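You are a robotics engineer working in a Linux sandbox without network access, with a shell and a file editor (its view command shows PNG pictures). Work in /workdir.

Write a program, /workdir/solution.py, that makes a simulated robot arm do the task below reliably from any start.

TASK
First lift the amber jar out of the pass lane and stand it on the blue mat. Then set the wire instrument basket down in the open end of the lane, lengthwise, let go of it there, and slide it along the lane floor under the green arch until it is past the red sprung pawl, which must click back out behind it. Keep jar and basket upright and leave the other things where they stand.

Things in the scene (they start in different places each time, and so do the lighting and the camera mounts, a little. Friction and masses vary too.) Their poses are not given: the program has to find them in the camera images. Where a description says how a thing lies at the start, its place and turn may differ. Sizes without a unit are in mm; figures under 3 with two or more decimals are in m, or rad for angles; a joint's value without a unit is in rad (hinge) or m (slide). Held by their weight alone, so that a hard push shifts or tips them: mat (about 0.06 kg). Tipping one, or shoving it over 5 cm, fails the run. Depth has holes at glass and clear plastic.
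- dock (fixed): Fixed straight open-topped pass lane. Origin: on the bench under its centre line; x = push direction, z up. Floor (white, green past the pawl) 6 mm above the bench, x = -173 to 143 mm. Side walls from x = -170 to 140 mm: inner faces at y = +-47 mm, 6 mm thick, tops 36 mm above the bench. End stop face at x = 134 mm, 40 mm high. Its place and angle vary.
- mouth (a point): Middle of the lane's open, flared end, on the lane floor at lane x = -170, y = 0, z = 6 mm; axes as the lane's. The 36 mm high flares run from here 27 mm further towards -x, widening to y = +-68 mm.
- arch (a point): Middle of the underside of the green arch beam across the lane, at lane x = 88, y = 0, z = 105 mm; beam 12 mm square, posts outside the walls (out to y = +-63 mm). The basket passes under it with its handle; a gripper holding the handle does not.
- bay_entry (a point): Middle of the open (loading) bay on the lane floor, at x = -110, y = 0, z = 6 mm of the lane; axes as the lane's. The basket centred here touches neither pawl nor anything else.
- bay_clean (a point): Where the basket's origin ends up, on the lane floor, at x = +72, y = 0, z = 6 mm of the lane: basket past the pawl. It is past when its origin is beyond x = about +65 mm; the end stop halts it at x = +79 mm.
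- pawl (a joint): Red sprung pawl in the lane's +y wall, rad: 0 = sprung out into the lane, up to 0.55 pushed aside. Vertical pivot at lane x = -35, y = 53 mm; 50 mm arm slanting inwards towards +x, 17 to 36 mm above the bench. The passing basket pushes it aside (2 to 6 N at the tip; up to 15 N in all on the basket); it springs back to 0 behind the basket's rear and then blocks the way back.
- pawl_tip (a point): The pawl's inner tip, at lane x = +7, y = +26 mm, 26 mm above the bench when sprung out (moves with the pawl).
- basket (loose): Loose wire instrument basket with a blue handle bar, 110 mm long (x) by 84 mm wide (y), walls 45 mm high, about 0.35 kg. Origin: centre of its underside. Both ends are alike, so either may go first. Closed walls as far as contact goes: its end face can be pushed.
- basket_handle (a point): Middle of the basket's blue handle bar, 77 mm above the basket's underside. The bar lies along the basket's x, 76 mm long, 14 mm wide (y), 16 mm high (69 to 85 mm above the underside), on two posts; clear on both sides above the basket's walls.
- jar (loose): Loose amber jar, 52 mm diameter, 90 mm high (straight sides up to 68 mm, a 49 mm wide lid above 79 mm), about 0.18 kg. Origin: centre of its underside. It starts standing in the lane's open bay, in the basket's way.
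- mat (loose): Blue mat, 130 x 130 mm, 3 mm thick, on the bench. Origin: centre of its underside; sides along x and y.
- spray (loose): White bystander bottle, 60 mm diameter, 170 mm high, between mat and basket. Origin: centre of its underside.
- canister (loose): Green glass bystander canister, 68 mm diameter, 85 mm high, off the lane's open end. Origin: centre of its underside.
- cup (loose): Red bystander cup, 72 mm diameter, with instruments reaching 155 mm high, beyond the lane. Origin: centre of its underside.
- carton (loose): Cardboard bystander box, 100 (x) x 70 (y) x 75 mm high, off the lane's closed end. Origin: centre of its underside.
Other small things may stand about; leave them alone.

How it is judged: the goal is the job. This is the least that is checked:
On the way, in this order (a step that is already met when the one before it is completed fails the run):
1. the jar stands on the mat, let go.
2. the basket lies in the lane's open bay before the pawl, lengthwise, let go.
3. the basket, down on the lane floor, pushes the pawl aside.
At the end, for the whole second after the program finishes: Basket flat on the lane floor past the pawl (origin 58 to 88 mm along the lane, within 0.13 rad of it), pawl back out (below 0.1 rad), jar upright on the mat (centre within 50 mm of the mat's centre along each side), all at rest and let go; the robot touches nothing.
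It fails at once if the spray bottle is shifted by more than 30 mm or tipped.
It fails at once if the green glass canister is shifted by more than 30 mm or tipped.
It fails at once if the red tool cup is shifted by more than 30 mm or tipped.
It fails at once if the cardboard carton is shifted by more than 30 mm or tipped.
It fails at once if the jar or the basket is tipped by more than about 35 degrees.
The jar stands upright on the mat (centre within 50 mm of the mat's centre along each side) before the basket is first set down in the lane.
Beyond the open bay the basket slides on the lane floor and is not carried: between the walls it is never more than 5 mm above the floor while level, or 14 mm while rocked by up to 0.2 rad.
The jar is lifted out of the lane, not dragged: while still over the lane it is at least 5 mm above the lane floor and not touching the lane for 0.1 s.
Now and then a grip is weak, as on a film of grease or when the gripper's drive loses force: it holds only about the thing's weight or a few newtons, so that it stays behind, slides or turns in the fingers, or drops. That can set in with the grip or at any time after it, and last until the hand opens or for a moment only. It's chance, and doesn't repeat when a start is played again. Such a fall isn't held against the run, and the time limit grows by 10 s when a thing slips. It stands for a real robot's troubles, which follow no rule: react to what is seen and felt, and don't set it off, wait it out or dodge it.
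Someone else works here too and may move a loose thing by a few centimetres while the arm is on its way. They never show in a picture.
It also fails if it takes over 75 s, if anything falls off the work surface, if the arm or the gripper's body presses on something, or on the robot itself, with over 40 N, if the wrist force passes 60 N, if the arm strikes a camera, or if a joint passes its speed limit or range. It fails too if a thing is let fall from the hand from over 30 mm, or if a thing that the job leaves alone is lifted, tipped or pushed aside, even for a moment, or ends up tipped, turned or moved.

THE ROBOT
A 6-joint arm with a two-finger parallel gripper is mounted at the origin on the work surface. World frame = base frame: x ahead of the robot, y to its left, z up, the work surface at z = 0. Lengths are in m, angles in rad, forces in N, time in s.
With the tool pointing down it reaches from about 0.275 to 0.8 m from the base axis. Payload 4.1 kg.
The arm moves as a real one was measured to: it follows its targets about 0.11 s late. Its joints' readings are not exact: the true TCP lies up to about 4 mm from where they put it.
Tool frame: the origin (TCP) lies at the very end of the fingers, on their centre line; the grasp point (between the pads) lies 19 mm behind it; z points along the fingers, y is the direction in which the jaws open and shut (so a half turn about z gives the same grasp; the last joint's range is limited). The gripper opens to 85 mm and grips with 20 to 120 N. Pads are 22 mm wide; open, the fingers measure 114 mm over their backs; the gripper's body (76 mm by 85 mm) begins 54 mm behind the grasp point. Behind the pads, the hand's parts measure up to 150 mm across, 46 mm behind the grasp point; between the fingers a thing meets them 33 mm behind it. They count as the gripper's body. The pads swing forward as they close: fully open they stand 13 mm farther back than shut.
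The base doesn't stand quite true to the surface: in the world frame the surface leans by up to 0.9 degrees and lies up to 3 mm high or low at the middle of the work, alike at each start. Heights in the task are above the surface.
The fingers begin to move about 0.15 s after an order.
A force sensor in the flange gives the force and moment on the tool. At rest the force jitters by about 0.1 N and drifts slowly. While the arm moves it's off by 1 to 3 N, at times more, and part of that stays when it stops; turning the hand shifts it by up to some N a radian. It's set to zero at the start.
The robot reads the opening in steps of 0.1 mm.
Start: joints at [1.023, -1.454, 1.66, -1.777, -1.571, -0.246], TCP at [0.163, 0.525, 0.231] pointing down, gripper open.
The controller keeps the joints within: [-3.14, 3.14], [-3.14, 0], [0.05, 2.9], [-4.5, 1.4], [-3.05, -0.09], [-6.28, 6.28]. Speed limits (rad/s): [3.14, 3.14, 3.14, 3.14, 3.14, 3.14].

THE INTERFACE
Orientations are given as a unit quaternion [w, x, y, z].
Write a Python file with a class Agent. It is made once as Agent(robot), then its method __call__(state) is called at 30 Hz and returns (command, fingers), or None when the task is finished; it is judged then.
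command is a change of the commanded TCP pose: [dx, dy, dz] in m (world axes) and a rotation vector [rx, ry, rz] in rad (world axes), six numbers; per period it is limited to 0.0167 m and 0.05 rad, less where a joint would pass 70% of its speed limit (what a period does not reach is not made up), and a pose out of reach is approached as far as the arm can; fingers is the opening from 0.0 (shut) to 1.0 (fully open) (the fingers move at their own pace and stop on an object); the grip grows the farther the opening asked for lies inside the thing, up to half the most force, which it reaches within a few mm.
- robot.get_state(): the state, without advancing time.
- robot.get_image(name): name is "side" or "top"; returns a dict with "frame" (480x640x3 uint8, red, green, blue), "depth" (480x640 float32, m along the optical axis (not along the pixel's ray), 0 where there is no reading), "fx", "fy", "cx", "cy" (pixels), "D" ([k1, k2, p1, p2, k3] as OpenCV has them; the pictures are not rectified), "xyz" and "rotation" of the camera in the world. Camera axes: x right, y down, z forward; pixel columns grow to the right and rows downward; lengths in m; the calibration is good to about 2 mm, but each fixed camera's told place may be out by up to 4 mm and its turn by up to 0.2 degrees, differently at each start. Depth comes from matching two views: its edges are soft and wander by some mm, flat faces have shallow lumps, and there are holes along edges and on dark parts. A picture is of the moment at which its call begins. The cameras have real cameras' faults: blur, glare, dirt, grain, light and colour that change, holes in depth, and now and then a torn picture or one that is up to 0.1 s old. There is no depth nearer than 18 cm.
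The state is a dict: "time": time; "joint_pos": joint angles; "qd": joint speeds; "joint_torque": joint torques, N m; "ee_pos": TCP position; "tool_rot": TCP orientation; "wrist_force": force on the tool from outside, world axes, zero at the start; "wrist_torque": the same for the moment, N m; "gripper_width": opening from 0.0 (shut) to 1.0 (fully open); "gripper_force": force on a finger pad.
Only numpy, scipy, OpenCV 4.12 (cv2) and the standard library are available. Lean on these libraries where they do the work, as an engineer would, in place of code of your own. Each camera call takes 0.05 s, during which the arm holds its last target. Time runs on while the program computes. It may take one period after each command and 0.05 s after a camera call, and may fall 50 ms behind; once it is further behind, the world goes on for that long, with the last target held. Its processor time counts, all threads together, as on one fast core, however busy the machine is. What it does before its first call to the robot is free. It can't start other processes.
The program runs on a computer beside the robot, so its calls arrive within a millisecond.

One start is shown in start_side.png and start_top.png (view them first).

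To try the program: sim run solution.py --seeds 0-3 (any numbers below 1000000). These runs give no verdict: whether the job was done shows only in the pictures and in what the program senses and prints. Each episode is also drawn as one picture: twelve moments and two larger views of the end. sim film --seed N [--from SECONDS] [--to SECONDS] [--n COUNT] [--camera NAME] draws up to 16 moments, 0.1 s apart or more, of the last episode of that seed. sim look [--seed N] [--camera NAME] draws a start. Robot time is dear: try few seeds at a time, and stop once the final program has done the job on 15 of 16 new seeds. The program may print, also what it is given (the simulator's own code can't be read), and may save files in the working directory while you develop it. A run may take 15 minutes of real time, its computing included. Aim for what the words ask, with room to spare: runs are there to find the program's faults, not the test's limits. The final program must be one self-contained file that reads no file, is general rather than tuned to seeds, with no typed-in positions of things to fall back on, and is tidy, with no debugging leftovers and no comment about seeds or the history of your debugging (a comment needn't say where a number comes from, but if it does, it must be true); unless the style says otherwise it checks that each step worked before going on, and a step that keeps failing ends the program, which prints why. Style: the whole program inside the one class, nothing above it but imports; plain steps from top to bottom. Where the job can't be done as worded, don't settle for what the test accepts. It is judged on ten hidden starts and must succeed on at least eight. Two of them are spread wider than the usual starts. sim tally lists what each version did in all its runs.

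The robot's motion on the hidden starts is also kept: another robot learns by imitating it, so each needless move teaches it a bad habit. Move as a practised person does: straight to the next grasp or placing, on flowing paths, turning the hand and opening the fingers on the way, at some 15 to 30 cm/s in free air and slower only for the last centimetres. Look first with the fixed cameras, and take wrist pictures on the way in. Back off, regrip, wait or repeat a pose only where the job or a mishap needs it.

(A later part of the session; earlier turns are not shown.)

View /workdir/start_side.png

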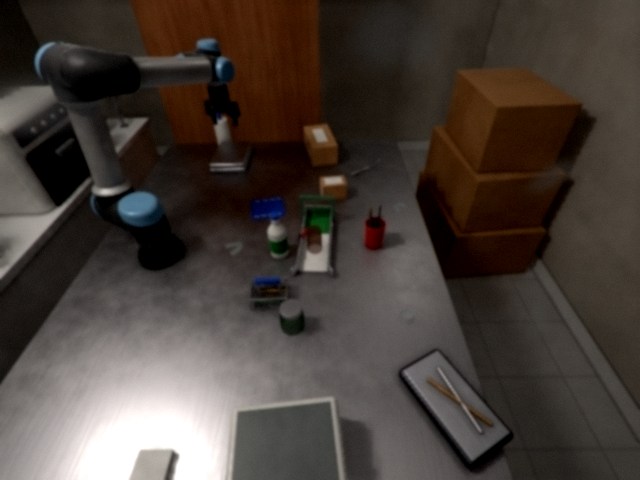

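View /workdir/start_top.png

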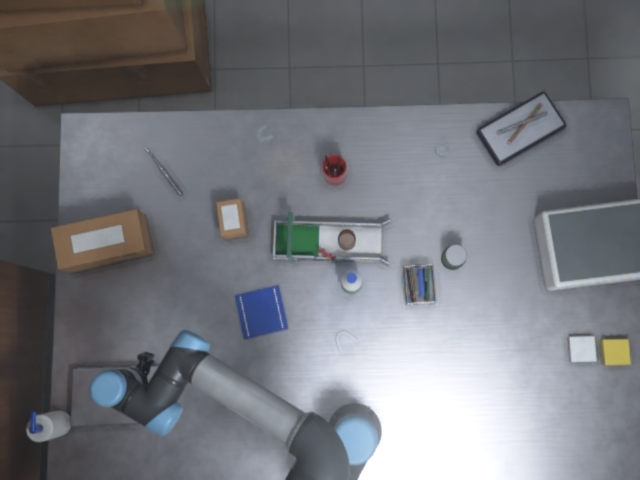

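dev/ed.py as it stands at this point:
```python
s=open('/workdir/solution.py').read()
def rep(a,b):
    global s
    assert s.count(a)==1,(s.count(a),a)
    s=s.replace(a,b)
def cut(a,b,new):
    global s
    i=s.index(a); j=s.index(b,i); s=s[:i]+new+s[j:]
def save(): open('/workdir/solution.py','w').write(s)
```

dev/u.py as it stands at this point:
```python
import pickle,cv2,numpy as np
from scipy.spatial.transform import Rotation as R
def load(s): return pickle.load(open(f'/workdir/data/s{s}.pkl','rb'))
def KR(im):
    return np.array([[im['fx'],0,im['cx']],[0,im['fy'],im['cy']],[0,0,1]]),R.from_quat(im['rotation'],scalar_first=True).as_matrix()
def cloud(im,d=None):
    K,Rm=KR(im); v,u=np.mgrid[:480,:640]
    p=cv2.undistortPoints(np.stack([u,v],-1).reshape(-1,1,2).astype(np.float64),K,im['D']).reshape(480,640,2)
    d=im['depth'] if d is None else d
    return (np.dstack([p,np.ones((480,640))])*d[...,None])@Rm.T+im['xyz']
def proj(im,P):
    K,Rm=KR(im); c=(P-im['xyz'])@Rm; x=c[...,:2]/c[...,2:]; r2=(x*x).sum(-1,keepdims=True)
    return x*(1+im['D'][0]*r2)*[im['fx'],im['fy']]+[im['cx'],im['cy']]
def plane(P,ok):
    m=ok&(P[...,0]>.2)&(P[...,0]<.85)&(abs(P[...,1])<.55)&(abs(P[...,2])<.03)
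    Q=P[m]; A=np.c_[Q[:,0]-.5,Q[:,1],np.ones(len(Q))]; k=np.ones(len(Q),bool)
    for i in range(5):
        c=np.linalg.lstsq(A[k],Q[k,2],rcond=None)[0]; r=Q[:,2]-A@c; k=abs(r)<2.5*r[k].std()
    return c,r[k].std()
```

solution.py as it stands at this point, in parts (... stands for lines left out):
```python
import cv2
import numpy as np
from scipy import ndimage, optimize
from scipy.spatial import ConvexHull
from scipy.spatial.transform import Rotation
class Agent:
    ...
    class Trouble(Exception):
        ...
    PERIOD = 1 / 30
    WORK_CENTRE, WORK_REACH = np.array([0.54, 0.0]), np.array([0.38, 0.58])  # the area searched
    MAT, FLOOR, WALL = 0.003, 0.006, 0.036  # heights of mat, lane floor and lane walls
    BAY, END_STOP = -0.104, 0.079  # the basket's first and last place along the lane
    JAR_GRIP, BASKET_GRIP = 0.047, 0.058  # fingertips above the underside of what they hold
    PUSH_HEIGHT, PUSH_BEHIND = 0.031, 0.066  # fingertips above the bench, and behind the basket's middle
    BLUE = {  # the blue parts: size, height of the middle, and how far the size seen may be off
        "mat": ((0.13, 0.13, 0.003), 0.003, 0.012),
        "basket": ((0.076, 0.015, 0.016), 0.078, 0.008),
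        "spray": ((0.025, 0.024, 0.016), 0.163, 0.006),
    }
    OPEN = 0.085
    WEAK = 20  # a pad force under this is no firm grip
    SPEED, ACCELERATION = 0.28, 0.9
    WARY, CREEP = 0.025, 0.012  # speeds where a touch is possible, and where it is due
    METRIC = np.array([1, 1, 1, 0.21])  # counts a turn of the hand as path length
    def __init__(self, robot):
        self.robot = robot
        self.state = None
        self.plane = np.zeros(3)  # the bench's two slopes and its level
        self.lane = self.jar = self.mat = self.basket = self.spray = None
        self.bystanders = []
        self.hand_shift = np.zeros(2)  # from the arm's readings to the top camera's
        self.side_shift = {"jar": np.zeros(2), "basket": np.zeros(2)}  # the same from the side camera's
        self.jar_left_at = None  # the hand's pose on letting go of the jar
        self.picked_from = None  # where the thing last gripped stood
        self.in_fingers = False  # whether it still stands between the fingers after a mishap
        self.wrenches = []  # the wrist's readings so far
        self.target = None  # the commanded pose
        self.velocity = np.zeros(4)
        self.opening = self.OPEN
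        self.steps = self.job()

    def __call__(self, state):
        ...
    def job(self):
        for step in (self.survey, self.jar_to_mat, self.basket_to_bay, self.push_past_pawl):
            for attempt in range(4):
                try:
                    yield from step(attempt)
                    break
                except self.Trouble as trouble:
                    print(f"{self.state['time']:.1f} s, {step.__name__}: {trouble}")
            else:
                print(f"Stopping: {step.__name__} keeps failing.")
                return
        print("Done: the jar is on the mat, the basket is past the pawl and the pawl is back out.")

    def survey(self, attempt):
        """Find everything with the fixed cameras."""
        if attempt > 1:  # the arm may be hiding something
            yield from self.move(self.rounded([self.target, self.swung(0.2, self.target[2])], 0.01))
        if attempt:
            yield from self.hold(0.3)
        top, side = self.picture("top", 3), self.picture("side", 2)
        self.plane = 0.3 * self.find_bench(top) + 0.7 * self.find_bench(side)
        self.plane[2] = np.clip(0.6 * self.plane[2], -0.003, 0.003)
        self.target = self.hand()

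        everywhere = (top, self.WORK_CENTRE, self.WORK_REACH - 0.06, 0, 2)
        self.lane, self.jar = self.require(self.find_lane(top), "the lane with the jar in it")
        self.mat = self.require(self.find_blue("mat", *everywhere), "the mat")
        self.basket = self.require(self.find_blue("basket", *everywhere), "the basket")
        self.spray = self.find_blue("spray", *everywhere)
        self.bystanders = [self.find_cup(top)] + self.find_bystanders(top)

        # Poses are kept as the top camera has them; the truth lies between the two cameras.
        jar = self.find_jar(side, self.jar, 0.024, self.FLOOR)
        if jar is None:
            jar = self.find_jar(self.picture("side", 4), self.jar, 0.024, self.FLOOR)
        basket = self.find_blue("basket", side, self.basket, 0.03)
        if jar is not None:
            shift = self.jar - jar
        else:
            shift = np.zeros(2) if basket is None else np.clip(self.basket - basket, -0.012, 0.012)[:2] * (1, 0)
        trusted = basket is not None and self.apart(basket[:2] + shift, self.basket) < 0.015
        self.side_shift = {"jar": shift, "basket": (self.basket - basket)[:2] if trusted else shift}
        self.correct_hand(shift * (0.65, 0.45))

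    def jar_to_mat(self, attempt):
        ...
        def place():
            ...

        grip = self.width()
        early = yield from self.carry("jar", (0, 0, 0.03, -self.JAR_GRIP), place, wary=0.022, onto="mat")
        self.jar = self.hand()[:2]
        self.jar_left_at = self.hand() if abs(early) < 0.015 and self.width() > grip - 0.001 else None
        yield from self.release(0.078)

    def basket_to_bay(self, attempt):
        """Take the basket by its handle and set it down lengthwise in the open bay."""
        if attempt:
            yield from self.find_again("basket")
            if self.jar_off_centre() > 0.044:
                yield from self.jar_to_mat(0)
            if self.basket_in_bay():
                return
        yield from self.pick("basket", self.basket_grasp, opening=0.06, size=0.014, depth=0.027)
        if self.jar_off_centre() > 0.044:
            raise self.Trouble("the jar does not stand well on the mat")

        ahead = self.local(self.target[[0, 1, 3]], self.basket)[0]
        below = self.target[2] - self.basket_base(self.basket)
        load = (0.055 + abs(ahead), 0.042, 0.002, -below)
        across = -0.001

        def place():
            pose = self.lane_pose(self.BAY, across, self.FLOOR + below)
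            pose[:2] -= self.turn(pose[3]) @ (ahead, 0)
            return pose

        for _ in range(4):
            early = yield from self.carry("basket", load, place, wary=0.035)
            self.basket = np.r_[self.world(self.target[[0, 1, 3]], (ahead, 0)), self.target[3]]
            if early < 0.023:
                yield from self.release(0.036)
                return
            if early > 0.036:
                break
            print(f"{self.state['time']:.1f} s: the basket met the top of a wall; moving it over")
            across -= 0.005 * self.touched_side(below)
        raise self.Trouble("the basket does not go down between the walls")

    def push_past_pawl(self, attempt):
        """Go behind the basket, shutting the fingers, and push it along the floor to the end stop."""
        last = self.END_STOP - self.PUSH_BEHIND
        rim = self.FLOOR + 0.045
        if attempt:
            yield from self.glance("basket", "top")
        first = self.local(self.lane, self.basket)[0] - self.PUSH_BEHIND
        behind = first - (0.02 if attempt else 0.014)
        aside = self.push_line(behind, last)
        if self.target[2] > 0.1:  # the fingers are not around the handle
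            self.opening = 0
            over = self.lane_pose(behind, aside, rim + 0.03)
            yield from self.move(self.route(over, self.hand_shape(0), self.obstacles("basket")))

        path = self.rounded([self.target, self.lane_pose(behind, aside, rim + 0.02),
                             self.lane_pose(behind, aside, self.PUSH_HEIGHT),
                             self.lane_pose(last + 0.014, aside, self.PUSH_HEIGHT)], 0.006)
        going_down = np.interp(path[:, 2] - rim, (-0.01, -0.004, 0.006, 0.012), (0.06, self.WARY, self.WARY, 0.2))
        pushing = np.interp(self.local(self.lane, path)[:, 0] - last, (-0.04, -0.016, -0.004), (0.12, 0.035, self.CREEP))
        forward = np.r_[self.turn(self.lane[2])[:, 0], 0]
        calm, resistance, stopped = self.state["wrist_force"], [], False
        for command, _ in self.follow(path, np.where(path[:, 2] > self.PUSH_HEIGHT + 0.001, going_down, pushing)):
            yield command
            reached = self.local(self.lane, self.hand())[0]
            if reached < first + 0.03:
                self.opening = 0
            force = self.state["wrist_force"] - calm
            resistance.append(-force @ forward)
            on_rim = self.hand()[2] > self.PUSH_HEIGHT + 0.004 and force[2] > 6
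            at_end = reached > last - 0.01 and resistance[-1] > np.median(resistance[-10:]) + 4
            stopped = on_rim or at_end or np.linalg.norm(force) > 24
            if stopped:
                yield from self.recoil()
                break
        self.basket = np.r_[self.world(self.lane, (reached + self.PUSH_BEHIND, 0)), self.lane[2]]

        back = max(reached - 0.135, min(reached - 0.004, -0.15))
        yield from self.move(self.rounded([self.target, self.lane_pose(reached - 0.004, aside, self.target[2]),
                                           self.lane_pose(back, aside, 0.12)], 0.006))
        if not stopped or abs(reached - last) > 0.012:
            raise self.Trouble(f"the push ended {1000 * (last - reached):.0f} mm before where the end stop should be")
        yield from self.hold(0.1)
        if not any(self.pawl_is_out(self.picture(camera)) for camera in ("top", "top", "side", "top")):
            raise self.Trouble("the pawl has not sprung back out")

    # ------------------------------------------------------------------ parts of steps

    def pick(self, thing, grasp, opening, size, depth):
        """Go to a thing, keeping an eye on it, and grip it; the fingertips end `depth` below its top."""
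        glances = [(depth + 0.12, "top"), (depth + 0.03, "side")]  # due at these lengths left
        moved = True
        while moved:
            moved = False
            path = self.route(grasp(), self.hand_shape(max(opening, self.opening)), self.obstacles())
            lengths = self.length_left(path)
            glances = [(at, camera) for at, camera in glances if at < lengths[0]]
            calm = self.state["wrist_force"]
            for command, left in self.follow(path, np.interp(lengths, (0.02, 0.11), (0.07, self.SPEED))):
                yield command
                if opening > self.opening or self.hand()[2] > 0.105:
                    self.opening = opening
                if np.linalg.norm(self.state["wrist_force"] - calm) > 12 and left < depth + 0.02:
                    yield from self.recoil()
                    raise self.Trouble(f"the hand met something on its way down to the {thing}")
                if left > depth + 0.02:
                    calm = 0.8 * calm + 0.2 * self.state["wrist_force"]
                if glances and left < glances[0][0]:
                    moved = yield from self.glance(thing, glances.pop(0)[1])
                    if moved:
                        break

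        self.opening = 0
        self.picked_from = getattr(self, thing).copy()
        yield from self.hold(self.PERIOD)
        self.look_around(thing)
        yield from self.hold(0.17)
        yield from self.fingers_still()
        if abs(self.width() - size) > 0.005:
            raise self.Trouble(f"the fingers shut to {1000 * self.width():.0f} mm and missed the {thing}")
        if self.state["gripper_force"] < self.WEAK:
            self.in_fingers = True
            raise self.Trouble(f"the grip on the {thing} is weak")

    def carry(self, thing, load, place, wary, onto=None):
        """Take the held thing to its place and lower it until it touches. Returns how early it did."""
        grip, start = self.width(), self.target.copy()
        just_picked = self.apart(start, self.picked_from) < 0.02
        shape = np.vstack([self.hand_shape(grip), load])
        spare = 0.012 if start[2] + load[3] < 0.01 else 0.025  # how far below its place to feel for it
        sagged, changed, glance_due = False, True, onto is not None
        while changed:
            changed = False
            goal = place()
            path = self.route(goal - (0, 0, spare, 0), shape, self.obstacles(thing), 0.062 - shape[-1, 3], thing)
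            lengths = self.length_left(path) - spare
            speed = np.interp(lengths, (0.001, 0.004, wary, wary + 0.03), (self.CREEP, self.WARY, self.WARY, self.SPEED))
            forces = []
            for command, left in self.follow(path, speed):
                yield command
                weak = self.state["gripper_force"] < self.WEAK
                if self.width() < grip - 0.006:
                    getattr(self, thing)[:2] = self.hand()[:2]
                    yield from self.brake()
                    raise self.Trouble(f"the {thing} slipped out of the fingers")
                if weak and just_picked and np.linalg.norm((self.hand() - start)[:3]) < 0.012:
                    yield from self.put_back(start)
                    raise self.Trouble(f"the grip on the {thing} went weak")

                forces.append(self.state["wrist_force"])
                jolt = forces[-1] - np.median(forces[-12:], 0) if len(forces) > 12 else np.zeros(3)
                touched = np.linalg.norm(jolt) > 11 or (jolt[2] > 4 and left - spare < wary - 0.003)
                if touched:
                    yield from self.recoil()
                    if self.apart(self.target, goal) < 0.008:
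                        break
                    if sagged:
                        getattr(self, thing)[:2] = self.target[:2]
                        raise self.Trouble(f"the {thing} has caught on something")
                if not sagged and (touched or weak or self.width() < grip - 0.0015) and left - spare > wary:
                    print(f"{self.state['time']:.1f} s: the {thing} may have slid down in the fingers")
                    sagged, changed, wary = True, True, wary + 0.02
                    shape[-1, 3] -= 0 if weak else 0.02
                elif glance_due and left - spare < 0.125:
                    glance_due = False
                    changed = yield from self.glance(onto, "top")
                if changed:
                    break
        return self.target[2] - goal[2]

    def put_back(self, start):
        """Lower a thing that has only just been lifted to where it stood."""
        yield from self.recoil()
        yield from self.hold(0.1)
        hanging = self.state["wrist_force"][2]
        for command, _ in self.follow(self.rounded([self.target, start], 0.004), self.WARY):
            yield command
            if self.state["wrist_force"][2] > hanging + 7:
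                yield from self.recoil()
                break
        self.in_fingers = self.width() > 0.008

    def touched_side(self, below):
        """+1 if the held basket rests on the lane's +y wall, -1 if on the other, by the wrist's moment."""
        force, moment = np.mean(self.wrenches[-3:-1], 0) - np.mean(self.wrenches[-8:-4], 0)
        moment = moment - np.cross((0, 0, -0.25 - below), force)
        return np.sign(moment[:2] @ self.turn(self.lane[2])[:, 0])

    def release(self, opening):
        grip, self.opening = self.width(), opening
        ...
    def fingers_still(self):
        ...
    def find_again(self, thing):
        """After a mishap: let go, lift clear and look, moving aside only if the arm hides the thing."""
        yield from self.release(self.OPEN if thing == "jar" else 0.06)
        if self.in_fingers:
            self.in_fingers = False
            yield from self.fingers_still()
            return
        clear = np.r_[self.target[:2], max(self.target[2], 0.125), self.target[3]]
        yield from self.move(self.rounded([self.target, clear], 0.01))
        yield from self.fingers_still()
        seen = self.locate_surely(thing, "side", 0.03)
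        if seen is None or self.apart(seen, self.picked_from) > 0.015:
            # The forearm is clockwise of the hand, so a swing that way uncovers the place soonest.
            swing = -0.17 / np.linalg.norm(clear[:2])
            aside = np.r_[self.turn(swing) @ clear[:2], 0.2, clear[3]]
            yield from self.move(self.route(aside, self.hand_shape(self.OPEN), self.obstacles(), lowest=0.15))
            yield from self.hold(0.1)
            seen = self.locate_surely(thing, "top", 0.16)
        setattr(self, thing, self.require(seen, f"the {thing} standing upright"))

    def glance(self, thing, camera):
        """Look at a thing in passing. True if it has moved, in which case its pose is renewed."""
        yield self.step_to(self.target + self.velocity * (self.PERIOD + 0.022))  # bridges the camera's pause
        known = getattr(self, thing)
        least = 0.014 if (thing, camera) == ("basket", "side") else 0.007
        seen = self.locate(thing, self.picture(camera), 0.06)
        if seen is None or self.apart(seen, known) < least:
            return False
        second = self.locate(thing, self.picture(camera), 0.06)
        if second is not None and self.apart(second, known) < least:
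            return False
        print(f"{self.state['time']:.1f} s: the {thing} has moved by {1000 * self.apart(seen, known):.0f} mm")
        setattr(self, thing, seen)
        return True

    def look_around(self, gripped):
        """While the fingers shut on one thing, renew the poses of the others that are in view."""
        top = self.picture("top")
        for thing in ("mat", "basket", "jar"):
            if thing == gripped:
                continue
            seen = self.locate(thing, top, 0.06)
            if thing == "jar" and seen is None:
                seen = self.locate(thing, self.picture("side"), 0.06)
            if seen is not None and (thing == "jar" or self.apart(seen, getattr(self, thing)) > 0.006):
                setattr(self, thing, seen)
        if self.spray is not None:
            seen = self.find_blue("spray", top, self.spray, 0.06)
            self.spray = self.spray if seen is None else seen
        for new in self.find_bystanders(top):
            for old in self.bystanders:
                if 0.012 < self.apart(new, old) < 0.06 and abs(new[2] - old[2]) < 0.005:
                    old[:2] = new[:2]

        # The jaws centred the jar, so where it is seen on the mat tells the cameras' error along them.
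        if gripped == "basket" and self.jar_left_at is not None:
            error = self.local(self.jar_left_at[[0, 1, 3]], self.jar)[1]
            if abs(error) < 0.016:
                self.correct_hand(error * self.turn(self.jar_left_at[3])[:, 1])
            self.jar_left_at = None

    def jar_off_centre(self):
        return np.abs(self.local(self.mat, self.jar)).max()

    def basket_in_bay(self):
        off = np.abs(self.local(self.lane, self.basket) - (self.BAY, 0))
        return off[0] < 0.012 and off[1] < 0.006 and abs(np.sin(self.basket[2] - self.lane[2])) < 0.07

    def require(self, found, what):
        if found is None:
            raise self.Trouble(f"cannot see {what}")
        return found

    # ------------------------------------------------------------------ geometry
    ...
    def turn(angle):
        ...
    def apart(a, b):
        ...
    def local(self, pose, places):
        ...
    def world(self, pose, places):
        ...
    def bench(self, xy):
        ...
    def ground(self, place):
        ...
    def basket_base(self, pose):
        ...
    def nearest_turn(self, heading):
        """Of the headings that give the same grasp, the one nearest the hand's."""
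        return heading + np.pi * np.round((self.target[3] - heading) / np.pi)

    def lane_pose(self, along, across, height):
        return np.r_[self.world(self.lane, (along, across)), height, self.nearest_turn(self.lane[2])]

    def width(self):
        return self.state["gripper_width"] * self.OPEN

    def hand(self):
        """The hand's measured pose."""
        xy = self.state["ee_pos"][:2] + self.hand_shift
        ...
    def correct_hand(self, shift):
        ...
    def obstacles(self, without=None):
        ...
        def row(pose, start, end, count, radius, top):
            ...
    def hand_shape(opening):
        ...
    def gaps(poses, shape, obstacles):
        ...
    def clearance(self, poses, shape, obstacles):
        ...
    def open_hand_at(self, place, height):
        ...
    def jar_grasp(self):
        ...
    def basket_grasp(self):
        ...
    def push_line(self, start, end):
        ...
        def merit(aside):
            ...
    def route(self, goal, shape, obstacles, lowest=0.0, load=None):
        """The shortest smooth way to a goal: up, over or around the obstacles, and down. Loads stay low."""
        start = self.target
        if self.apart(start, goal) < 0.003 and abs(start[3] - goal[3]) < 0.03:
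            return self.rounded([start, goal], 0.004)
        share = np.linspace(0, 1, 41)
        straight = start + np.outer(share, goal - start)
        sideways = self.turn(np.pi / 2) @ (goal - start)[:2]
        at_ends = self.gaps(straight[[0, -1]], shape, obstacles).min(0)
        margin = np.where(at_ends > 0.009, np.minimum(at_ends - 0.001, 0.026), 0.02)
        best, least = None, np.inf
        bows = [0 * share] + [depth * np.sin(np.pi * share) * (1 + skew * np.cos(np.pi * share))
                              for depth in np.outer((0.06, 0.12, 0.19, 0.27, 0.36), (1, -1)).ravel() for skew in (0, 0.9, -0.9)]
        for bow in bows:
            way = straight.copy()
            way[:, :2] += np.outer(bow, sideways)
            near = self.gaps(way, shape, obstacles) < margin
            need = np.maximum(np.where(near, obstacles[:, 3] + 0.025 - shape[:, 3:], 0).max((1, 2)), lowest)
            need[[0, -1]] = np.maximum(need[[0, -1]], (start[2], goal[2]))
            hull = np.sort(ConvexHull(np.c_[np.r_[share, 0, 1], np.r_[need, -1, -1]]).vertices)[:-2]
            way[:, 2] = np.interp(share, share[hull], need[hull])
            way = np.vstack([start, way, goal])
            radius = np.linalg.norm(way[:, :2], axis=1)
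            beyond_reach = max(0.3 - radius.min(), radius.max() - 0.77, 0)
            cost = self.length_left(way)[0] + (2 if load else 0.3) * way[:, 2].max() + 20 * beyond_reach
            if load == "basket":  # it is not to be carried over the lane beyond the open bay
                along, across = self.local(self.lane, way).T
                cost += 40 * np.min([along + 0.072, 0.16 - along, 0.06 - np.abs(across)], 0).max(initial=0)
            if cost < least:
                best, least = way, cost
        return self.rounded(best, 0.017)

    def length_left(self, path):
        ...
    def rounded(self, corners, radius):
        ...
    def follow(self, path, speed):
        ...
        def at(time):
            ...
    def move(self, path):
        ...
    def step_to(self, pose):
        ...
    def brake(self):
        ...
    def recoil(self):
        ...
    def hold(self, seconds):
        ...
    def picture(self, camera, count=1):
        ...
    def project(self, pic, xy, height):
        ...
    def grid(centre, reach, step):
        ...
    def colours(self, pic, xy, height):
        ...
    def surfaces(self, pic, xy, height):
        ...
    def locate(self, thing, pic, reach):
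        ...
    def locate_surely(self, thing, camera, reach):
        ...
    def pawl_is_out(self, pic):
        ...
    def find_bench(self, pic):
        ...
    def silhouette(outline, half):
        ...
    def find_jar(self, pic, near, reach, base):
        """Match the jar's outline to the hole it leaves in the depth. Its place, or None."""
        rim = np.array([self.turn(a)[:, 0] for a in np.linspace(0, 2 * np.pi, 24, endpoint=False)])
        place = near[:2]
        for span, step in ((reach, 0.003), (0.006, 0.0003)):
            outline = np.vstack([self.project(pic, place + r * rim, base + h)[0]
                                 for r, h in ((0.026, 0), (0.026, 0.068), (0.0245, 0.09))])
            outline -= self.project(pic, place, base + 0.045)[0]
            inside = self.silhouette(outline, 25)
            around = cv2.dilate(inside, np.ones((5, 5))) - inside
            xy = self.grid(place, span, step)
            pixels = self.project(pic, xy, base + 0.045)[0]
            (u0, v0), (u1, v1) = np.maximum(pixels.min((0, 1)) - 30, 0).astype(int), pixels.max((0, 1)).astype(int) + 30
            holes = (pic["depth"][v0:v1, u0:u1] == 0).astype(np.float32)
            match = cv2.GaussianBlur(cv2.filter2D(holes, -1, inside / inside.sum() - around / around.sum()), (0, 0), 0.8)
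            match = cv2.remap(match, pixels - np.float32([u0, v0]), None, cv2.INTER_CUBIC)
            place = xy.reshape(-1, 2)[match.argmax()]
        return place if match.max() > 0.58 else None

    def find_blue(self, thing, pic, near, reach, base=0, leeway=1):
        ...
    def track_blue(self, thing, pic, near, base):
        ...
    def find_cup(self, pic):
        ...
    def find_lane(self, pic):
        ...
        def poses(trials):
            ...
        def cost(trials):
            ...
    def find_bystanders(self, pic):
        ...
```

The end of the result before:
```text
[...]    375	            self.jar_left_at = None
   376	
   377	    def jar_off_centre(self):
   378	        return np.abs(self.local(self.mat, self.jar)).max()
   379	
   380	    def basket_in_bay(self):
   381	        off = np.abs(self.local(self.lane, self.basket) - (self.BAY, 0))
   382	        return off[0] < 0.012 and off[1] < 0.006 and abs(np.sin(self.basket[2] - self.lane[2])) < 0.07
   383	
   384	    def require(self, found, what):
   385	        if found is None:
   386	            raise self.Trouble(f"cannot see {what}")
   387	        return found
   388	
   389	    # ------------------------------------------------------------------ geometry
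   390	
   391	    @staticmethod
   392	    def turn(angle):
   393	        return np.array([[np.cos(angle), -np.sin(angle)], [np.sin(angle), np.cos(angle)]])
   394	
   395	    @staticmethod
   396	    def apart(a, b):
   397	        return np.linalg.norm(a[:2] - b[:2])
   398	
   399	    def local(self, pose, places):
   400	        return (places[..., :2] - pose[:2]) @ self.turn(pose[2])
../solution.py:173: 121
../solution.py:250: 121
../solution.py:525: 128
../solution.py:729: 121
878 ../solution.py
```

```bash
cd /workdir/dev; python3 - <<'E'
from ed import *
import ed
cut("    def basket_to_bay(","    def put_back",'''    def basket_to_bay(self, attempt):
        """Take the basket by its handle and set it down lengthwise in the open bay."""
        if attempt:
            yield from self.find_again("basket")
            if self.jar_missing:
                self.jar = self.require(self.locate_surely("jar", "top", 0.16), "the jar standing upright")
            if self.jar_off_centre() > 0.044:
                yield from self.jar_to_mat(0)
            if self.basket_in_bay():
                return
        yield from self.pick("basket", self.basket_grasp, opening=0.06, size=0.014, depth=0.027)
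        if self.jar_missing or self.jar_off_centre() > 0.044:
            raise self.Trouble("the jar does not stand well on the mat")

        # The basket's origin is this far ahead of the fingertips, and below them.
        ahead = self.local(self.target[[0, 1, 3]], self.basket)[0]
        below = self.target[2] - self.basket_base(self.basket)
        load = (0.055 + abs(ahead), 0.042, 0.002, -below)
        bay = self.lane_pose(self.BAY, -0.001, self.FLOOR + below)
        bay[:2] -= self.turn(bay[3]) @ (ahead, 0)
        for _ in range(4):
            early = yield from self.carry("basket", load, lambda: bay, wary=0.035)
            self.basket = np.r_[self.world(self.target[[0, 1, 3]], (ahead, 0)), self.target[3]]
            if early < 0.023:
                yield from self.release(0.036)
                return
            if early > 0.036:
                break
            self.say("the basket met the top of a wall; moving it over")
            self.correct_hand(self.turn(self.lane[2]) @ (0, 0.007 * self.touched_side(below)))
        raise self.Trouble("the basket does not go down between the walls")

    def push_past_pawl(self, attempt):
        """Go behind the basket, shutting the fingers, and push it along the floor to the end stop."""
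        if attempt:
            yield from self.glance("basket", "top")
        first = self.local(self.lane, self.basket)[0] - self.PUSH_BEHIND
        last = self.END_STOP - self.PUSH_BEHIND
        behind = first - (0.02 if attempt else 0.014)
        aside = self.push_line(behind, last)
        rim = self.FLOOR + 0.045
        if self.target[2] > 0.1:  # the fingers are no longer around the handle
            self.opening = 0
            over = self.lane_pose(behind, aside, rim + 0.03)
            yield from self.move(self.route(over, self.hand_shape(0), self.obstacles("basket"), lowest=0.12))

        # Down behind the basket and forward in one stroke, slowly past its rim and before the end stop.
        path = self.rounded([self.target, self.lane_pose(behind, aside, rim + 0.02),
                             self.lane_pose(behind, aside, self.PUSH_HEIGHT),
                             self.lane_pose(last + 0.016, aside, self.PUSH_HEIGHT)], 0.006)
        heights, to_go = path[:, 2], last - self.local(self.lane, path)[:, 0]
        sinking = np.interp(heights - rim, (-0.01, -0.004, 0.006, 0.012), (0.06, self.WARY, self.WARY, 0.2))
        pushing = np.interp(to_go, (0.004, 0.016, 0.04), (self.CREEP, 0.035, 0.12))
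        calm, resistance, stopped = self.state["wrist_force"], [], False
        for command, _ in self.follow(path, np.where(heights > self.PUSH_HEIGHT + 0.001, sinking, pushing)):
            yield command
            reached = self.local(self.lane, self.hand())[0]
            if reached < first + 0.03:
                self.opening = 0
            force = self.state["wrist_force"] - calm
            resistance.append(-force[:2] @ self.turn(self.lane[2])[:, 0])
            on_rim = self.hand()[2] > self.PUSH_HEIGHT + 0.004 and force[2] > 6
            at_end = reached > last - 0.01 and resistance[-1] > np.median(resistance[-10:]) + 4
            stopped = on_rim or at_end or np.linalg.norm(force) > 24
            if stopped:
                yield from self.recoil()
                break
        self.basket = np.r_[self.world(self.lane, (reached + self.PUSH_BEHIND, 0)), self.lane[2]]

        # Withdraw far enough for the cameras to see the pawl.
        free = reached - 0.004
        yield from self.move(self.rounded([self.target, self.lane_pose(free, aside, self.target[2]),
                                           self.lane_pose(min(free, -0.125), aside, 0.12)], 0.006))
        if not stopped or abs(reached - last) > 0.015:
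            raise self.Trouble(f"the push ended {1000 * (reached - last):+.0f} mm from where the end stop should be")
        yield from self.hold(0.1)
        if not any(self.pawl_is_out(self.picture(camera)) for camera in ("top", "top", "side", "top")):
            raise self.Trouble("the pawl has not sprung back out")

    # ------------------------------------------------------------------ parts of steps

    def pick(self, thing, grasp, opening, size, depth):
        """Go to a thing, keeping an eye on it, and grip it; the fingertips end `depth` below its top."""
        self.picked_from = None
        glances = [(depth + 0.12, "top"), (depth + 0.03, "side")]  # due at these lengths left
        sighted, unsure, changed = False, False, True
        while changed:
            changed = False
            path = self.route(grasp(), self.hand_shape(max(opening, self.opening)), self.obstacles())
            lengths = self.length_left(path)
            speed = np.interp(lengths, (0.02, 0.11), (0.07, self.SPEED))
            if unsure:
                speed[np.abs(lengths - depth + 0.004) < 0.007] = self.WARY
            glances = [(at, camera) for at, camera in glances if at < lengths[0]]
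            calm = self.state["wrist_force"]
            for command, left in self.follow(path, speed):
                yield command
                if opening > self.opening or self.hand()[2] > 0.105:
                    self.opening = opening
                if left > depth + 0.02:
                    calm = 0.8 * calm + 0.2 * self.state["wrist_force"]
                elif np.linalg.norm(self.state["wrist_force"] - calm) > 10:
                    yield from self.recoil()
                    raise self.Trouble(f"the hand met something on its way down to the {thing}")
                if glances and left < glances[0][0]:
                    news = yield from self.glance(thing, glances.pop(0)[1])
                    sighted = sighted or news != "hidden"
                    unsure = not (sighted or glances)
                    changed = news == "moved" or unsure
                    if changed:
                        break

        self.opening = 0
        yield from self.hold(self.PERIOD)
        self.look_around(thing)
        yield from self.hold(0.17)
        yield from self.fingers_still()
        if abs(self.width() - size) > 0.005:
            raise self.Trouble(f"the fingers shut to {1000 * self.width():.0f} mm and missed the {thing}")
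        self.picked_from = self.target.copy()
        if self.state["gripper_force"] < self.WEAK:
            self.in_fingers = True
            raise self.Trouble(f"the grip on the {thing} is weak")

    def carry(self, thing, load, place, wary, onto=None):
        """Take the held thing to its place and lower it until it touches. Returns how early it did.

        `load` is its shape as in hand_shape; over the last `wary` metres a touch is possible.
        """
        grip = self.width()
        shape = np.vstack([self.hand_shape(grip), load])
        spare = 0.012 if self.picked_from[2] + load[3] < 0.01 else 0.025  # how far to feel on below the place
        sagged, changed, glance_due = False, True, onto is not None
        while changed:
            changed = False
            goal = place()
            path = self.route(goal - (0, 0, spare, 0), shape, self.obstacles(thing), 0.062 - shape[-1, 3], thing)
            speed = np.interp(self.length_left(path) - spare, (0.001, 0.004, wary, wary + 0.03),
                              (self.CREEP, self.WARY, self.WARY, self.SPEED))
            forces = []
            for command, left in self.follow(path, speed):
                yield command
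                yield from self.check_grip(thing, grip)
                forces.append(self.state["wrist_force"])
                jolt = forces[-1] - np.median(forces[-12:], 0) if len(forces) > 12 or sagged else np.zeros(3)
                arriving = left - spare < wary - 0.003
                touched = np.linalg.norm(jolt) > 11 or (arriving and jolt[2] > 4)
                if touched:
                    yield from self.recoil()
                    if arriving or self.apart(self.target, goal) < 0.008:
                        break
                    if sagged:
                        getattr(self, thing)[:2] = self.target[:2]
                        raise self.Trouble(f"the {thing} has caught on something")

                lower = touched or self.width() < grip - 0.0015
                if (lower or self.state["gripper_force"] < self.WEAK) and not (sagged or arriving):
                    self.say(f"the {thing} may have slid down in the fingers")
                    sagged, changed, wary = True, True, wary + 0.02
                    shape[-1, 3] -= 0.02 if lower else 0
                elif glance_due and left - spare < 0.125:
                    glance_due = False
                    changed = (yield from self.glance(onto, "top")) == "moved"
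                if changed:
                    break
        return self.target[2] - goal[2]

    def check_grip(self, thing, grip):
        """Trouble if the thing is gone, or if the grip weakens while it can still be put back."""
        if self.width() < grip - 0.006:
            getattr(self, thing)[:2] = self.hand()[:2]
            yield from self.brake()
            raise self.Trouble(f"the {thing} slipped out of the fingers")
        if self.state["gripper_force"] < self.WEAK and np.linalg.norm((self.hand() - self.picked_from)[:3]) < 0.012:
            yield from self.put_back()
            raise self.Trouble(f"the grip on the {thing} went weak")

''')
rep("def put_back(self, start):","def put_back(self):")
rep("self.rounded([self.target, start], 0.004)","self.rounded([self.target, self.picked_from], 0.004)")
rep('''        moment = moment - np.cross((0, 0, -0.25 - below), force)
''','''        moment = moment - np.cross((0, 0, -0.25 - below), force)  # about the middle of the basket's underside
''')
cut('''        seen = self.locate_surely(thing, "side", 0.03)''','''            yield from self.move(self.route(aside''','''        seen = None if self.picked_from is None else self.locate_surely(thing, "side", 0.03)
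        if seen is None or self.apart(seen, self.picked_from) > 0.012:
            # The forearm is clockwise of the hand, so a swing that way uncovers the place soonest.
            aside = self.swung(-0.18, 0.2)
''')
rep("moving aside only if the arm hides the thing","moving aside unless the thing just stayed behind")
rep("self.swung(0.2, self.target[2])","self.swung(0.1, self.target[2])")
rep('''    def width(self):''','''    def swung(self, arc, height):
        """The hand's pose after swinging about the base by a length of arc."""
        place = self.target[:2]
        return np.r_[self.turn(arc / np.linalg.norm(place)) @ place, height, self.target[3]]

    def width(self):''')
cut("    def glance(","    def jar_off_centre",'''    def glance(self, thing, camera):
        """Look at a thing in passing: "hidden", "same", or "moved", in which case its pose is renewed."""
        yield self.step_to(self.target + self.velocity * (self.PERIOD + 0.022))  # bridges the camera's pause
        known = getattr(self, thing)
        least = 0.014 if (thing, camera) == ("basket", "side") else 0.007
        seen = self.locate(thing, self.picture(camera), 0.06)
        if seen is None:
            return "hidden"
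        if self.apart(seen, known) < least:
            return "same"
        second = self.locate(thing, self.picture(camera), 0.06)
        if second is not None and self.apart(second, known) < least:
            return "same"
        self.say(f"the {thing} has moved by {1000 * self.apart(seen, known):.0f} mm")
        setattr(self, thing, seen)
        return "moved"

    def look_around(self, gripped):
        """While the fingers shut on one thing, renew the poses of the others that are in view."""
        top = self.picture("top")
        for thing in ("mat", "basket"):
            seen = None if thing == gripped else self.locate(thing, top, 0.06)
            if seen is not None and self.apart(seen, getattr(self, thing)) > 0.006:
                setattr(self, thing, seen)
        if self.spray is not None:
            seen = self.find_blue("spray", top, self.spray, 0.06)
            self.spray = self.spray if seen is None else seen
        for new in self.find_bystanders(top):
            old = min(self.bystanders, key=lambda known: self.apart(known, new))
            if 0.012 < self.apart(new, old) < 0.06 and abs(new[2] - old[2]) < 0.005:
                old[:2] = new[:2]
        if gripped == "basket":
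            self.check_jar(top)

    def check_jar(self, top):
        """See where the jar stands. The jaws centred it, so that also tells the cameras' error along them."""
        seen = self.locate("jar", top, 0.06)
        if seen is None:
            seen = self.locate("jar", self.picture("side"), 0.06)
        under_arm = (self.surfaces(top, self.grid(self.jar, 0.05, 0.01), 0.05)[1] > 0.2).any()
        self.jar_missing = seen is None and not under_arm
        if seen is not None:
            self.jar = seen
            if self.jar_left_at is not None and self.apart(seen, self.jar_left_at) < 0.016:
                jaws = self.turn(self.jar_left_at[3])[:, 1]
                self.correct_hand(jaws * (jaws @ (seen - self.jar_left_at[:2])))
            self.jar_left_at = None

''')
rep('''    def require(''','''    def say(self, news):
        print(f"{self.state['time']:.1f} s: {news}")

    def require(''')
rep('''print(f"{self.state['time']:.1f} s, {step.__name__}: {trouble}")''','''self.say(f"{step.__name__} failed: {trouble}")''')
rep('''        self.picked_from = None  # where the thing last gripped stood
        self.in_fingers = False  # whether it still''','''        self.jar_missing = False  # whether it was then not to be seen there
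        self.picked_from = None  # the hand's pose on gripping a thing
        self.in_fingers = False  # whether that thing still''')
cut("        bows = [0 * share]","        for bow in bows",'''        bows = [0 * share] + [side * depth * np.sin(np.pi * share) * (1 + skew * np.cos(np.pi * share))
                              for depth in (0.06, 0.12, 0.19, 0.27, 0.36)
                              for side in (1, -1) for skew in (0, 0.9, -0.9)]
''')
rep('''            match = cv2.GaussianBlur(cv2.filter2D(holes, -1, inside / inside.sum() - around / around.sum()), (0, 0), 0.8)
''','''            match = cv2.filter2D(holes, -1, inside / inside.sum() - around / around.sum())
            match = cv2.GaussianBlur(match, (0, 0), 0.8)
''')
save()
E
sed -n '/-- geometry/,$p' ../solution.py | head -215
cat > t7.py <<'E'
from u import *
import glob
W=[]
for f in glob.glob('/workdir/data/s*.pkl'):
    d=pickle.load(open(f,'rb'))
    for n in('top','side'):
        G=[cv2.Sobel(cv2.GaussianBlur(np.log(i['frame'].mean(-1)+10),(0,0),1.2),-1,1,0) for i in d[n]]
        for k in range(len(G)):
            c=np.max([ (G[k]*g).reshape(24,-1).sum(1)/np.sqrt((G[k]**2).reshape(24,-1).sum(1)*(g**2).reshape(24,-1).sum(1)) for j,g in enumerate(G) if j!=k],0)
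            W.append((c.min().round(2),f[14:],n,k,c.argmin()))
print(len(W),sorted(W)[:6])
E
python3 t7.py
```

```text
    # ------------------------------------------------------------------ geometry

    @staticmethod
    def turn(angle):
        return np.array([[np.cos(angle), -np.sin(angle)], [np.sin(angle), np.cos(angle)]])

    @staticmethod
    def apart(a, b):
        return np.linalg.norm(a[:2] - b[:2])

    def local(self, pose, places):
        return (places[..., :2] - pose[:2]) @ self.turn(pose[2])

    def world(self, pose, places):
        return np.asarray(places) @ self.turn(pose[2]).T + pose[:2]

    def bench(self, xy):
        return (xy - self.WORK_CENTRE) @ self.plane[:2] + self.plane[2]

    def ground(self, place):
        """Height of what a thing at this place stands on."""
        if (np.abs(self.local(self.lane, place) + (0.015, 0)) < (0.158, 0.053)).all():
            return self.FLOOR
        return self.MAT if np.abs(self.local(self.mat, place)).max() < 0.065 else 0.0

    def basket_base(self, pose):
        """Height of the basket's underside, which is raised where it lies across a wall."""
        along, across = self.local(self.lane, pose)
        half_width = np.abs(self.turn(pose[2] - self.lane[2])[1]) @ (0.055, 0.042)
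        if -0.22 < along < 0.14 and 0.054 - half_width < abs(across) < 0.044 + half_width:
            return self.WALL if abs(across) < half_width - 0.047 else 0.02
        return self.ground(pose)

    def nearest_turn(self, heading):
        """Of the headings that give the same grasp, the one nearest the hand's."""
        return heading + np.pi * np.round((self.target[3] - heading) / np.pi)

    def lane_pose(self, along, across, height):
        return np.r_[self.world(self.lane, (along, across)), height, self.nearest_turn(self.lane[2])]

    def swung(self, arc, height):
        """The hand's pose after swinging about the base by a length of arc."""
        place = self.target[:2]
        return np.r_[self.turn(arc / np.linalg.norm(place)) @ place, height, self.target[3]]

    def width(self):
        return self.state["gripper_width"] * self.OPEN

    def hand(self):
        """The hand's measured pose."""
        xy = self.state["ee_pos"][:2] + self.hand_shift
        axes = Rotation.from_quat(self.state["tool_rot"], scalar_first=True).as_matrix()
        heading = np.arctan2(axes[1, 0], axes[0, 0])
        if self.target is not None:
            heading = self.nearest_turn(heading)
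        return np.r_[xy, self.state["ee_pos"][2] - self.bench(xy), heading]

    def correct_hand(self, shift):
        """Note that the cameras see the hand this far from where it was thought to be."""
        self.hand_shift += shift
        self.target[:2] += shift

    # ------------------------------------------------------------------ planning

    def obstacles(self, without=None):
        """The scene as upright cylinders (x, y, radius, top)."""
        def row(pose, start, end, count, radius, top):
            return [(*xy, radius, top) for xy in self.world(pose, np.linspace(start, end, count))]

        found = self.bystanders + row(self.lane, (0.088, -0.056), (0.088, 0.056), 7, 0.01, 0.117)
        if self.spray is not None:
            found += [(*self.spray[:2], 0.031, 0.15), (*self.spray[:2], 0.017, 0.17)]
        if without != "jar":
            found += [(*self.jar, 0.026, 0.096)]
        if without != "basket":
            base = self.basket_base(self.basket)
            found += row(self.basket, (-0.03, 0), (0.03, 0), 4, 0.011, base + 0.085)
            found += row(self.basket, (-0.022, 0), (0.022, 0), 2, 0.053, base + 0.045)
        return np.array(found)

    @staticmethod
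    def hand_shape(opening):
        """Fingers, links, knuckles and body as rounded boxes: half sides, rounding, height over the tips."""
        return np.array([(0.011, opening / 2 + 0.0145, 0.001, 0.0),
                         (0.012, opening * 0.3 + 0.036, 0.008, 0.035),
                         (0.012, opening * 0.135 + 0.056, 0.008, 0.055),
                         (0.0, 0.004, 0.04, 0.072)])

    @staticmethod
    def gaps(poses, shape, obstacles):
        """Level distance between each part of a shape and each obstacle: [pose, part, obstacle]."""
        offset = (obstacles[:, :2] - poses[:, None, :2]) @ (1, 1j) * np.exp(-1j * poses[:, 3:])
        x = np.maximum(np.abs(offset.real)[:, None] - shape[:, :1], 0)
        y = np.maximum(np.abs(offset.imag)[:, None] - shape[:, 1:2], 0)
        return np.hypot(x, y) - shape[:, 2:3] - obstacles[:, 2]

    def clearance(self, poses, shape, obstacles):
        """Least room, beside or above, that a shape has at each pose."""
        above = poses[:, 2, None, None] + shape[:, 3:] - obstacles[:, 3]
        return np.maximum(self.gaps(poses, shape, obstacles), above).min((1, 2))

    def open_hand_at(self, place, height):
        """The open hand around the jar at a place, its jaws as nearly across the lane as leaves it room."""
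        turns = np.linspace(-np.pi / 2, np.pi / 2, 37)
        poses = np.r_[place[:2], height, self.nearest_turn(self.lane[2])] + np.outer(turns, (0, 0, 0, 1))
        room = self.clearance(poses, self.hand_shape(self.OPEN), self.obstacles("jar"))
        return poses[np.argmax(np.minimum(room, 0.022) - 0.004 * np.abs(turns))]

    def jar_grasp(self):
        return self.open_hand_at(self.jar, self.ground(self.jar) + self.JAR_GRIP)

    def basket_grasp(self):
        """The hand around the handle, as near its middle as leaves it room."""
        along, higher = np.mgrid[-0.018:0.018:7j, 0:0.009:4j].reshape(2, -1)
        poses = np.c_[self.world(self.basket, np.outer(along, (1, 0))),
                      self.basket_base(self.basket) + self.BASKET_GRIP + higher,
                      np.full_like(along, self.nearest_turn(self.basket[2]))]
        room = self.clearance(poses, self.hand_shape(0.06), self.obstacles("basket"))
        return poses[np.argmax(np.minimum(room, 0.012) - 0.1 * (np.abs(along) + higher))]

    def push_line(self, start, end):
        """How far off the lane's centre line to push: away from the pawl, and from things beside the lane."""
        def merit(aside):
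            poses = np.linspace(*(self.lane_pose(along, aside, self.PUSH_HEIGHT) for along in (start, end)), 15)
            room = self.clearance(poses, self.hand_shape(0), self.obstacles("basket")).min()
            return min(room, 0.016) - 0.3 * abs(aside + 0.002)

        return max(np.linspace(-0.014, 0.004, 7), key=merit)

    def route(self, goal, shape, obstacles, lowest=0.0, load=None):
        """The shortest smooth way to a goal: up, over or around the obstacles, and down. Loads stay low."""
        start = self.target
        if self.apart(start, goal) < 0.003 and abs(start[3] - goal[3]) < 0.03:
            return self.rounded([start, goal], 0.004)
        share = np.linspace(0, 1, 41)
        straight = start + np.outer(share, goal - start)
        sideways = self.turn(np.pi / 2) @ (goal - start)[:2]
        at_ends = self.gaps(straight[[0, -1]], shape, obstacles).min(0)
        margin = np.where(at_ends > 0.009, np.minimum(at_ends - 0.001, 0.026), 0.02)
        best, least = None, np.inf
        bows = [0 * share] + [side * depth * np.sin(np.pi * share) * (1 + skew * np.cos(np.pi * share))
                              for depth in (0.06, 0.12, 0.19, 0.27, 0.36)
                              for side in (1, -1) for skew in (0, 0.9, -0.9)]
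        for bow in bows:
            way = straight.copy()
            way[:, :2] += np.outer(bow, sideways)
            near = self.gaps(way, shape, obstacles) < margin
            need = np.maximum(np.where(near, obstacles[:, 3] + 0.025 - shape[:, 3:], 0).max((1, 2)), lowest)
            need[[0, -1]] = np.maximum(need[[0, -1]], (start[2], goal[2]))
            hull = np.sort(ConvexHull(np.c_[np.r_[share, 0, 1], np.r_[need, -1, -1]]).vertices)[:-2]
            way[:, 2] = np.interp(share, share[hull], need[hull])
            way = np.vstack([start, way, goal])
            radius = np.linalg.norm(way[:, :2], axis=1)
            beyond_reach = max(0.3 - radius.min(), radius.max() - 0.77, 0)
            cost = self.length_left(way)[0] + (2 if load else 0.3) * way[:, 2].max() + 20 * beyond_reach
            if load == "basket":  # it is not to be carried over the lane beyond the open bay
                along, across = self.local(self.lane, way).T
                cost += 40 * np.min([along + 0.072, 0.16 - along, 0.06 - np.abs(across)], 0).max(initial=0)
            if cost < least:
                best, least = way, cost
        return self.rounded(best, 0.017)

    def length_left(self, path):
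        lengths = np.linalg.norm(np.diff(path, axis=0) * self.METRIC, axis=1)
        return np.r_[np.cumsum(lengths[::-1])[::-1], 0]

    def rounded(self, corners, radius):
        """A finely sampled path through the corners, rounded off."""
        corners = np.array(corners)
        left = self.length_left(corners)
        at = np.linspace(-left[0], 0, int(left[0] / 0.002) + 3)
        path = np.column_stack([np.interp(at, -left, column) for column in corners.T])
        path = np.pad(path, ((40, 40), (0, 0)), "reflect", reflect_type="odd")
        return ndimage.gaussian_filter1d(path, radius / 0.002, axis=0)[40:-40]

    # ------------------------------------------------------------------ moving

    def follow(self, path, speed):
        """Commands along a path, each with the length left. The speed limit may differ per point."""
        moves = np.diff(path, axis=0) * self.METRIC
        lengths = np.linalg.norm(moves, axis=1) + 1e-9
        headings = moves / lengths[:, None]
        bend = np.linalg.norm(np.diff(headings, axis=0), axis=1) / lengths[1:] + 1e-6
        first = max(self.velocity * self.METRIC @ headings[0], 0)
        limit = np.minimum(np.square(speed), np.r_[first ** 2, 1.5 * self.ACCELERATION / bend, 0])
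        gain = 2 * self.ACCELERATION * np.r_[0, np.cumsum(lengths)]
        limit = np.minimum(np.minimum.accumulate(limit - gain) + gain,
                           np.minimum.accumulate((limit + gain)[::-1])[::-1] - gain)
        pace = np.sqrt(np.maximum(limit, 1e-8))
        times = np.r_[0, np.cumsum(2 * lengths / (pace[1:] + pace[:-1]))]

        def at(time):
            return np.array([np.interp(time, times, column) for column in path.T])

        left = self.length_left(path)
        clock, before = 0, self.state["time"] - self.PERIOD
        while clock < times[-1] or not np.allclose(self.target, path[-1]):
            clock += min(self.state["time"] - before, 0.12)
            before = self.state["time"]
            self.velocity = (at(clock + self.PERIOD) - at(clock)) / self.PERIOD
            yield self.step_to(at(clock)), np.interp(clock, times, left)

    def move(self, path):
        for command, _ in self.follow(path, self.SPEED):
            yield command

    def step_to(self, pose):
        """The command that takes the target towards a pose, within one period's limits."""
        change = pose - self.target
        x, y = self.target[:2]
        last_joint = change[3] - (x * change[1] - y * change[0]) / (x * x + y * y)
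        change /= max(1, np.linalg.norm(change[:3]) / 0.0158, abs(change[3]) / 0.049, abs(last_joint) / 0.068)
        rise = change[2] + change[:2] @ self.plane[:2]
        self.target = self.target + change
        return np.array([change[0], change[1], rise, 0, 0, change[3]]), self.opening / self.OPEN
152 [(np.float64(0.44), 's120.pkl', 'top', 0, np.int64(4)), (np.float64(0.45), 's6.pkl', 'top', 2, np.int64(4)), (np.float64(0.46), 's6.pkl', 'top', 3, np.int64(4)), (np.float64(0.47), 's120.pkl', 'top', 1, np.int64(4)), (np.float64(0.47), 's120.pkl', 'top', 2, np.int64(4)), (np.float64(0.48), 's9.pkl', 'top', 1, np.int64(4))]
```

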